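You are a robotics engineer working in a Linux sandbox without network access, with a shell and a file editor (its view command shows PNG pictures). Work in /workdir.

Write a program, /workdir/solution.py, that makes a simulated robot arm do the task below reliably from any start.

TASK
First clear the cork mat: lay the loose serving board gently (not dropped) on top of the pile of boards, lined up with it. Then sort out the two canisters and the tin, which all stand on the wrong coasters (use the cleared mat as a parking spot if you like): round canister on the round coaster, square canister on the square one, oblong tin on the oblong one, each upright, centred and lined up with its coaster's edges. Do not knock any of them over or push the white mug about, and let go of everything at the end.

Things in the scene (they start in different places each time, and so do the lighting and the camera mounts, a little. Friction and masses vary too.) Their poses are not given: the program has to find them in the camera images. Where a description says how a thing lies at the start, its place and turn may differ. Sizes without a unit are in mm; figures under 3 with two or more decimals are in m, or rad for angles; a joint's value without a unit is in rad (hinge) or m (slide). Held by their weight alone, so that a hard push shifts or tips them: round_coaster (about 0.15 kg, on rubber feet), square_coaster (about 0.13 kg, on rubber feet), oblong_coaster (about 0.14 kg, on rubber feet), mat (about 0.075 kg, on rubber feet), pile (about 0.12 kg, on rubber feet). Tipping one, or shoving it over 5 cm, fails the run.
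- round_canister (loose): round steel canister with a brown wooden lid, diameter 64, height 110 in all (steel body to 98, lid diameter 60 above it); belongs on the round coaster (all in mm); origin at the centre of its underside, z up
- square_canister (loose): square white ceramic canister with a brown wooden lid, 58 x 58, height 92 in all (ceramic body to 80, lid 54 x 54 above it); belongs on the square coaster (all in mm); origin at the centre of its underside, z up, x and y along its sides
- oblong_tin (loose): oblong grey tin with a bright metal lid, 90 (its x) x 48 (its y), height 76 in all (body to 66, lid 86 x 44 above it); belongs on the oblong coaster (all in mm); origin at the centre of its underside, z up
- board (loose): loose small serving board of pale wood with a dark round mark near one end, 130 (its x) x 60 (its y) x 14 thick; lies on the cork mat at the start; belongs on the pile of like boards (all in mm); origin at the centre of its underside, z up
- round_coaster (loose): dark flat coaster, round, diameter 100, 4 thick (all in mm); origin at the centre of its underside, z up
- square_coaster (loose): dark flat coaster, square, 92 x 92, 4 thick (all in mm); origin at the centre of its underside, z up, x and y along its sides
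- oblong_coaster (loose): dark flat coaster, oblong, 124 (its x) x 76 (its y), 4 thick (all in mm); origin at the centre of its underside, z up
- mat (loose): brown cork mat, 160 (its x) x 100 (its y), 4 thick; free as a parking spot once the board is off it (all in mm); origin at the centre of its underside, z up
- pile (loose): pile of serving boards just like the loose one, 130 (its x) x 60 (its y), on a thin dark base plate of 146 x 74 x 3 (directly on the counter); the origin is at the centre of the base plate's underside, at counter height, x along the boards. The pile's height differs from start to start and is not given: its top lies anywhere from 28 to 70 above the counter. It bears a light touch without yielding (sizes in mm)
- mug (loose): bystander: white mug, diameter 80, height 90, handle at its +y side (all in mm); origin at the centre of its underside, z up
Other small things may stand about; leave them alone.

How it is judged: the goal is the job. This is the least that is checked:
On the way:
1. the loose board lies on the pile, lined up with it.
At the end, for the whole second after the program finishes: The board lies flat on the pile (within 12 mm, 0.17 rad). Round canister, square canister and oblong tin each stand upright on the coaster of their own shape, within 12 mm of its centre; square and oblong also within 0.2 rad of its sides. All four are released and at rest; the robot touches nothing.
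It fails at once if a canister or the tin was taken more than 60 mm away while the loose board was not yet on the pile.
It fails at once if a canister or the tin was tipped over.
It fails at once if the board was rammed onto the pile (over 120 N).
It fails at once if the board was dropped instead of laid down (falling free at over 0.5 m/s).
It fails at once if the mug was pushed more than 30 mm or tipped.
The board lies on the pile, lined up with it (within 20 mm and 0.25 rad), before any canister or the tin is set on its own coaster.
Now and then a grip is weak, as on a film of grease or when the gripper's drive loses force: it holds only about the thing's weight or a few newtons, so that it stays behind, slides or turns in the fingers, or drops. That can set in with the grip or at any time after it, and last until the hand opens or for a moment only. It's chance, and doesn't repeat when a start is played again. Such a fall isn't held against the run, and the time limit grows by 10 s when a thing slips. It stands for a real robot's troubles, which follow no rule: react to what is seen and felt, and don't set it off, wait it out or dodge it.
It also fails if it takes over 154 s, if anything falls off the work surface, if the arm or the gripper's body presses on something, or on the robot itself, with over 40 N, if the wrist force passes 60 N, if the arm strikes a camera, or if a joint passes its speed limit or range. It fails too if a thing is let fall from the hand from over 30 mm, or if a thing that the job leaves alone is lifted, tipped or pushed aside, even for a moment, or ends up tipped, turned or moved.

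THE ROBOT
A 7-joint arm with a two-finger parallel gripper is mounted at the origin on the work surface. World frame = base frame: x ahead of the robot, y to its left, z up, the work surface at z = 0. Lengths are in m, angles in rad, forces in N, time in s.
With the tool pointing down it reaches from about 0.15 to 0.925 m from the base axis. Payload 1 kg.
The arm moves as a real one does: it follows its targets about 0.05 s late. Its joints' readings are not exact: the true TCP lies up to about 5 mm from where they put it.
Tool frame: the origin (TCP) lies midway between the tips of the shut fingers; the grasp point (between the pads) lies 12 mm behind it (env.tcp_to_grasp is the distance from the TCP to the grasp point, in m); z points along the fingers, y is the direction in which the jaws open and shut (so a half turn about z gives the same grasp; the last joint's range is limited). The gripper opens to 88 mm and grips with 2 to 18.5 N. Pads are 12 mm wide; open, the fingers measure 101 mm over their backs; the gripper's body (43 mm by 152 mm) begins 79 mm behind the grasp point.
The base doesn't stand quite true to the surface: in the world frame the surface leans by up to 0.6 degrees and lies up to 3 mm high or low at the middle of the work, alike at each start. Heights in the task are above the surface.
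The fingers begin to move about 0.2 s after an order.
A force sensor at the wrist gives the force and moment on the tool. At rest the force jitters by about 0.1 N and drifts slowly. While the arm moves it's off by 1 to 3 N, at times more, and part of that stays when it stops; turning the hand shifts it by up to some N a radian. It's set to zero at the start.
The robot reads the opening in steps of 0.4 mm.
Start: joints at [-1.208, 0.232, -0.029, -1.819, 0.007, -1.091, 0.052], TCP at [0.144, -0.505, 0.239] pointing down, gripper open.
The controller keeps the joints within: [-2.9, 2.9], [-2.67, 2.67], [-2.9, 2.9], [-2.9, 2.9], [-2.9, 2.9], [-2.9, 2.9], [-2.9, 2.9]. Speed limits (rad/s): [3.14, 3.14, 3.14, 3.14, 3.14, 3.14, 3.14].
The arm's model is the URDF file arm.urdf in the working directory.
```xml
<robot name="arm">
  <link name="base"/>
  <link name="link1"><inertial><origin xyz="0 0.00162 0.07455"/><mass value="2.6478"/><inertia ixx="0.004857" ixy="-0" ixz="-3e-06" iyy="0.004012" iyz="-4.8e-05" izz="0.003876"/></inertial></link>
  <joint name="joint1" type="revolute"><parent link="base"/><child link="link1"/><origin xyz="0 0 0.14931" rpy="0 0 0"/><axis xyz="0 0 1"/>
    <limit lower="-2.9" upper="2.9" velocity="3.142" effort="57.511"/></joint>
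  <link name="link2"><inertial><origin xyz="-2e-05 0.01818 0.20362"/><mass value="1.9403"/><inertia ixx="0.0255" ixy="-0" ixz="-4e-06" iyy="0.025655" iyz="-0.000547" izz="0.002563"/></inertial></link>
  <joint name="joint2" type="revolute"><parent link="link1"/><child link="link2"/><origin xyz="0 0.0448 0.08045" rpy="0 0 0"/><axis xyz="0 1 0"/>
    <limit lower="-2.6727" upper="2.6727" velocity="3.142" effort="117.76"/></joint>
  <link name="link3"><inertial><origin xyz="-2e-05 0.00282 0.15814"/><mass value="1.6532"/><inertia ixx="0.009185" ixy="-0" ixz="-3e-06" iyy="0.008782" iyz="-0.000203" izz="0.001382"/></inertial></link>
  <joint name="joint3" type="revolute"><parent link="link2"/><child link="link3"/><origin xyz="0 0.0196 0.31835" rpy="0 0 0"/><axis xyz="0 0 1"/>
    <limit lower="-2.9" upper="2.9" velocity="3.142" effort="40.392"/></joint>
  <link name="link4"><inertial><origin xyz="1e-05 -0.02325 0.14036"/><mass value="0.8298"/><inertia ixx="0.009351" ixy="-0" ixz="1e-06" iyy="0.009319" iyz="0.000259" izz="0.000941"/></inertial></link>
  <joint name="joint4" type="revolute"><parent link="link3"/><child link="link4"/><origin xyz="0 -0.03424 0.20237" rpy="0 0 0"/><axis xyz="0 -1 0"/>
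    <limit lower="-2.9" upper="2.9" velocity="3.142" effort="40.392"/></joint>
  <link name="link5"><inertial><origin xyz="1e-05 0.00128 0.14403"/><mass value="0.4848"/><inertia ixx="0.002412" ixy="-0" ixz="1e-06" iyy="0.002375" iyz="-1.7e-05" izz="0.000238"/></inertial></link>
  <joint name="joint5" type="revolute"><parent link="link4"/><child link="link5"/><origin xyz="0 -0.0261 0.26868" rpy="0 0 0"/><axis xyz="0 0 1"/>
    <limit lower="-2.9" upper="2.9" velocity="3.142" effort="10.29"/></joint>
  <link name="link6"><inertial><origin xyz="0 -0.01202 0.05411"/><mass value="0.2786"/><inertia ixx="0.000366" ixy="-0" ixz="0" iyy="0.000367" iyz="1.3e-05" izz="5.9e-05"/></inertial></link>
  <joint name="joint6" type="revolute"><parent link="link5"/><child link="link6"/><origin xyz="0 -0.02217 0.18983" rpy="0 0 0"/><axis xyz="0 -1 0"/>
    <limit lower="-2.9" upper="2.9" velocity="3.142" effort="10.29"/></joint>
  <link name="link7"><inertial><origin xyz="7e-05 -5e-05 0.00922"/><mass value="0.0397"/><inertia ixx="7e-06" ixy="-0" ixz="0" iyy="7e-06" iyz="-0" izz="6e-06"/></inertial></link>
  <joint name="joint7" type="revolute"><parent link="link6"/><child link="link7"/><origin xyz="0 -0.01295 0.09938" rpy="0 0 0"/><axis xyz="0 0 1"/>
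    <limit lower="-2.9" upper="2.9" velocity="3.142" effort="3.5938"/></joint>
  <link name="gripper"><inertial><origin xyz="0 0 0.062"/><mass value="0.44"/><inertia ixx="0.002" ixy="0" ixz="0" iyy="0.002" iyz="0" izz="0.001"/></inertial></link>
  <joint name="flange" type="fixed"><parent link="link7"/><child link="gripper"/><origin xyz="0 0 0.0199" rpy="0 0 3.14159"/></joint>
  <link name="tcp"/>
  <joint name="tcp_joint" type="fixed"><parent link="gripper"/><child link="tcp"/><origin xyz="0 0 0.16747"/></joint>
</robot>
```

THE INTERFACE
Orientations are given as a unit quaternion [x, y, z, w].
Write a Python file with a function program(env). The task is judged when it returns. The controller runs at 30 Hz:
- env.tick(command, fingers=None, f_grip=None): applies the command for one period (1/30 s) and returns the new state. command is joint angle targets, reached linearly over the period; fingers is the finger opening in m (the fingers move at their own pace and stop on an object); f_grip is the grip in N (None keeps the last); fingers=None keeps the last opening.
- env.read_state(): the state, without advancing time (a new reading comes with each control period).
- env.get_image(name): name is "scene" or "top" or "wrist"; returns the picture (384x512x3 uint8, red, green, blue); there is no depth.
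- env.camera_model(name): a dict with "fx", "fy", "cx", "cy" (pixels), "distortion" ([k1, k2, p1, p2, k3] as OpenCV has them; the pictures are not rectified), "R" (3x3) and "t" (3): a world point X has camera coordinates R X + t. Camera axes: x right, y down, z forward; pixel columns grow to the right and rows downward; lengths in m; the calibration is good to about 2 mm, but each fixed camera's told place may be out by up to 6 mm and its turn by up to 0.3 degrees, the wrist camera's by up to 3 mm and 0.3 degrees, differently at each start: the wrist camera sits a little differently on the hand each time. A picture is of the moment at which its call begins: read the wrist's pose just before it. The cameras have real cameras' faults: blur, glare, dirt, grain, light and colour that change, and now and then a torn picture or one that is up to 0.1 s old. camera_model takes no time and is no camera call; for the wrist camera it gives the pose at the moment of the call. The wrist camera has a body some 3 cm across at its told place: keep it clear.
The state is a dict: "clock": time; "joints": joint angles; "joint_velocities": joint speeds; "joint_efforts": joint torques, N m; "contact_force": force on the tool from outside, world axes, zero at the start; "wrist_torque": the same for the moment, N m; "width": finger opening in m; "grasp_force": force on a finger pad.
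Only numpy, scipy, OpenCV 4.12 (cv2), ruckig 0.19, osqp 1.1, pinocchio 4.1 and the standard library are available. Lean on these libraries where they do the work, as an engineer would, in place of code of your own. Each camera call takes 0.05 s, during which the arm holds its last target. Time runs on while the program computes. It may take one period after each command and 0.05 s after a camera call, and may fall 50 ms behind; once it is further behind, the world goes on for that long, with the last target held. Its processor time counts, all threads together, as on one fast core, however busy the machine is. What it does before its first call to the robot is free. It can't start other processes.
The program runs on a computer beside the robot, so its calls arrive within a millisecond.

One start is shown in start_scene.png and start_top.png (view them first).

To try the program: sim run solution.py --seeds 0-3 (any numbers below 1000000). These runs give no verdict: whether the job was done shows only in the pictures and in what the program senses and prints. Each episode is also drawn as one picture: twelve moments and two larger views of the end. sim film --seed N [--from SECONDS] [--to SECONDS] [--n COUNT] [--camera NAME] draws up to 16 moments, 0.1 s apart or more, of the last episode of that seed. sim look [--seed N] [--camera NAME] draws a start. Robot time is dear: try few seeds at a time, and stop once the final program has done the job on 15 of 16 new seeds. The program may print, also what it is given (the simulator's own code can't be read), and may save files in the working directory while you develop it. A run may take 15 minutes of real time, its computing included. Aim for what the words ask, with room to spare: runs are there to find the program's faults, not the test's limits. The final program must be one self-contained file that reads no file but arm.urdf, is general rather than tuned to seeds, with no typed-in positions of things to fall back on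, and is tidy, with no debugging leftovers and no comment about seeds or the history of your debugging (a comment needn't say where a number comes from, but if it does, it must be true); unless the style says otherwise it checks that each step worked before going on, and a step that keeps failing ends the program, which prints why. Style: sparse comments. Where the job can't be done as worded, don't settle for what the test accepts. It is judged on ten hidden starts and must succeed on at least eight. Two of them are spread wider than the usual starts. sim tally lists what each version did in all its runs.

View /workdir/start_scene.png

View /workdir/start_top.png

```bash
cd /workdir; ls -la; sim --help; cat arm.urdf | head -5; nproc; python3 -V
```

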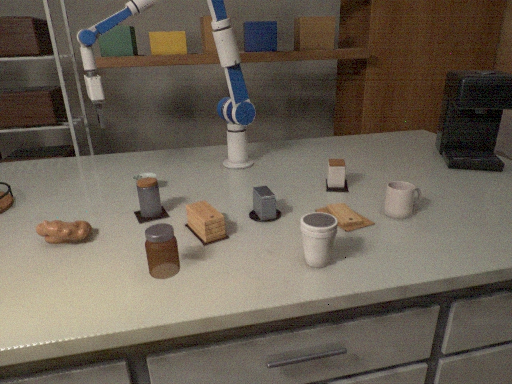

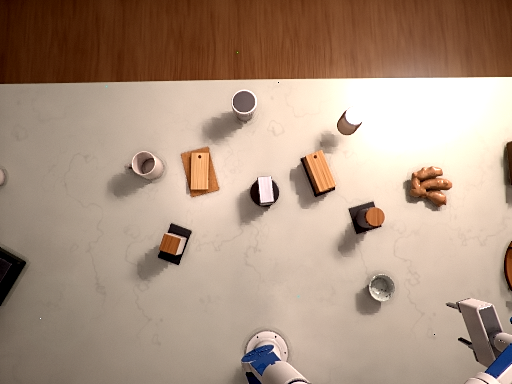

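```text
total 620
drwxr-xr-x  3 agent agent   4096 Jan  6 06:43 .
drwxr-xr-x 23 root  root    4096 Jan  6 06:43 ..
-rw-r--r--  1 agent agent   3444 Jan  1  1970 arm.urdf
drwxr-xr-x  2 agent agent   4096 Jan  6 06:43 pics
-rw-r--r--  1 agent agent 378014 Jan  1  1970 start_scene.png
-rw-r--r--  1 agent agent 236436 Jan  1  1970 start_top.png
usage: sim [-h] {run,look,film,tally} ...

positional arguments:
  {run,look,film,tally}

options:
  -h, --help            show this help message and exit
<robot name="arm">
  <link name="base"/>
  <link name="link1"><inertial><origin xyz="0 0.00162 0.07455"/><mass value="2.6478"/><inertia ixx="0.004857" ixy="-0" ixz="-3e-06" iyy="0.004012" iyz="-4.8e-05" izz="0.003876"/></inertial></link>
  <joint name="joint1" type="revolute"><parent link="base"/><child link="link1"/><origin xyz="0 0 0.14931" rpy="0 0 0"/><axis xyz="0 0 1"/>
    <limit lower="-2.9" upper="2.9" velocity="3.142" effort="57.511"/></joint>
4
Python 3.13.15
```

```bash
cd /workdir; sim run --help; sim look --help; sim film --help; sim tally; ls pics; sim look --seed 1; sim look --seed 2 --camera top; sim look --seed 2 --camera wrist; ls pics; python3 -c "import matplotlib, PIL"
```

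```text
usage: sim run [-h] [--seeds SEEDS] [--film] program

positional arguments:
  program

options:
  -h, --help     show this help message and exit
  --seeds SEEDS
  --film
usage: sim look [-h] [--seed SEED] [--camera CAMERA]

options:
  -h, --help       show this help message and exit
  --seed SEED
  --camera CAMERA
usage: sim film [-h] [--seed SEED] [--from START] [--to STOP] [--n N]
                [--camera CAMERA]

options:
  -h, --help       show this help message and exit
  --seed SEED
  --from START
  --to STOP
  --n N
  --camera CAMERA
no runs yet
picture: /workdir/pics/look_1.png
picture: /workdir/pics/look_2.png
picture: /workdir/pics/look_3.png
look_1.png
look_2.png
look_3.png
Traceback (most recent call last):
  File "<string>", line 1, in <module>
    import matplotlib, PIL
ModuleNotFoundError: No module named 'matplotlib'
```

View /workdir/pics/look_1.png

View /workdir/pics/look_2.png

View /workdir/pics/look_3.png

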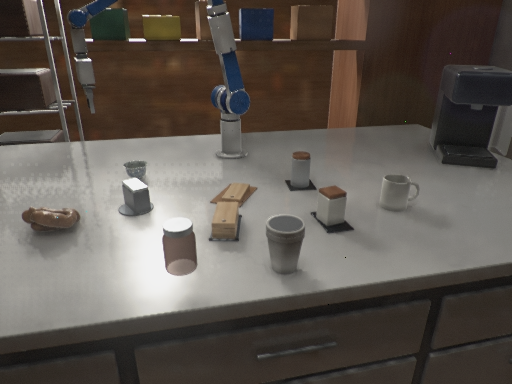

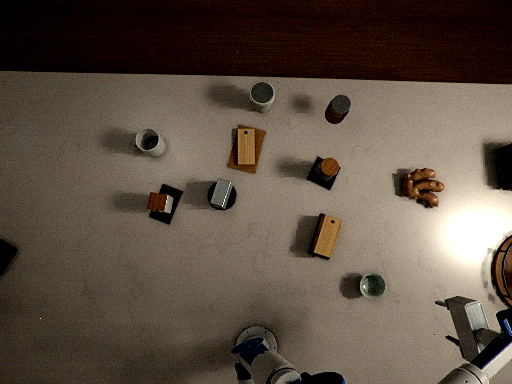

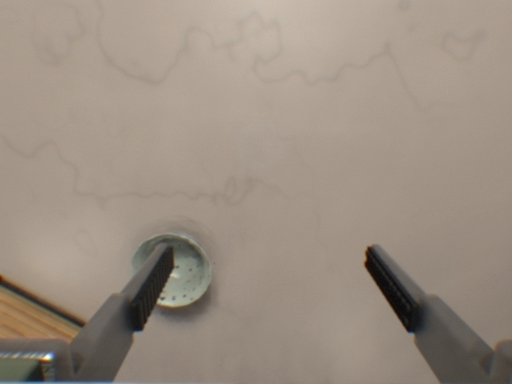

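```bash
cd /workdir; mkdir -p dev; cat > dev/probe.py <<'E'
import numpy as np, pinocchio as pin, os
np.set_printoptions(precision=4,suppress=True)
def program(env):
    m=pin.buildModelFromUrdf('arm.urdf'); d=m.createData(); f=m.getFrameId('tcp')
    s=env.read_state(); print(s, env.tcp_to_grasp, [a for a in dir(env) if a[0]!='_'], os.getcwd())
    pin.framesForwardKinematics(m,d,np.array(s['joints'])); T=d.oMf[f]; print(T)
    for n in ('scene','top','wrist'):
        c=env.camera_model(n); print(n,c); R=np.array(c['R']);t=np.array(c['t']); print(-R.T@t)
    print(T.rotation.T@R.T, T.rotation.T@(-R.T@t-T.translation))
E
sim run dev/probe.py --seeds 0; for s in 3 4 5 6 7 8 9 10 11 12 13 14; do sim look --seed $s --camera top; done
```

```text
seed 0: ran (1.3 s)
  peaks (forces smoothed over 0.04 s; joint_speed as a share of its limit): {'wrist_N': 0.01, 'joint_speed': 0.0}
  printed:
    {'clock': 0.0, 'joints': array([-1.2085,  0.2315, -0.0286, -1.8203,  0.0076, -1.0907,  0.0521]), 'joint_velocities': array([-0.0021, -0.0009, -0.0013, -0.    ,  0.001 ,  0.0029,  0.0002]), 'joint_efforts': array([ -0.0531, -13.3487,  -0.4075,   5.7936,  -0.2241,   0.0078,
             0.0121]), 'contact_force': array([0., 0., 0.]), 'wrist_torque': array([-0.0016, -0.0011, -0.0024]), 'grasp_force': 0.0, 'width': 0.08800000000000001} 0.0115 ['PlanningError', 'camera_model', 'get_image', 'read_state', 'tcp_to_grasp', 'tick'] /workdir
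      R =
        0.275229    -0.961379 -0.000102843
       -0.961378    -0.275229  0.000808998
    -0.000806059 -0.000123789           -1
      p =  0.144439 -0.504314  0.238126
    
    scene {'fx': 369.616, 'fy': 369.728, 'cx': 258.42266666666666, 'cy': 193.20133333333334, 'distortion': array([ 0.0059, -0.0444, -0.0001, -0.0001,  0.03  ]), 'R': array([[ 0.196 ,  0.9806,  0.0049],
           [ 0.4255, -0.0806, -0.9014],
           [-0.8835,  0.1788, -0.433 ]]), 't': array([-0.0974, -0.1835,  1.606 ])}
    [ 1.5161 -0.2064  0.5305]
    top {'fx': 345.12, 'fy': 344.74666666666667, 'cx': 263.21733333333333, 'cy': 191.98, 'distortion': array([-0.0546,  0.0641,  0.0003, -0.    , -0.0207]), 'R': array([[-0.0073, -1.    ,  0.004 ],
           [-0.9902,  0.0067, -0.1397],
           [ 0.1397, -0.005 , -0.9902]]), 't': array([-0.0135,  0.5169,  1.1079])}
    [ 0.357  -0.0114  1.1693]
    wrist {'fx': 345.92, 'fy': 345.76, 'cx': 256.3, 'cy': 191.82, 'distortion': array([-0.028 ,  0.0185,  0.    ,  0.    ,  0.    ]), 'R': array([[-0.9617, -0.2741,  0.0002],
           [-0.2652,  0.9307,  0.252 ],
           [-0.0693,  0.2423, -0.9677]]), 't': array([0.0053, 0.4749, 0.5223])}
    [ 0.1672 -0.5671  0.3857]
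    [[-0.0012 -0.9679 -0.2512]
     [ 1.     -0.0012  0.    ]
     [-0.0003 -0.2512  0.9679]] [ 0.0665 -0.0046 -0.1477]
1 run
picture: /workdir/pics/look_4.png
picture: /workdir/pics/look_5.png
picture: /workdir/pics/look_6.png
picture: /workdir/pics/look_7.png
picture: /workdir/pics/look_8.png
picture: /workdir/pics/look_9.png
picture: /workdir/pics/look_10.png
picture: /workdir/pics/look_11.png
picture: /workdir/pics/look_12.png
picture: /workdir/pics/look_13.png
picture: /workdir/pics/look_14.png
picture: /workdir/pics/look_15.png
```

```bash
cd /workdir; python3 -c "
import cv2,numpy as np
I=[cv2.imread(f'pics/look_{i}.png') for i in range(4,16)]
cv2.imwrite('dev/m.png',np.vstack([np.hstack(I[i:i+3]) for i in range(0,12,3)]))"
```

View /workdir/dev/m.png

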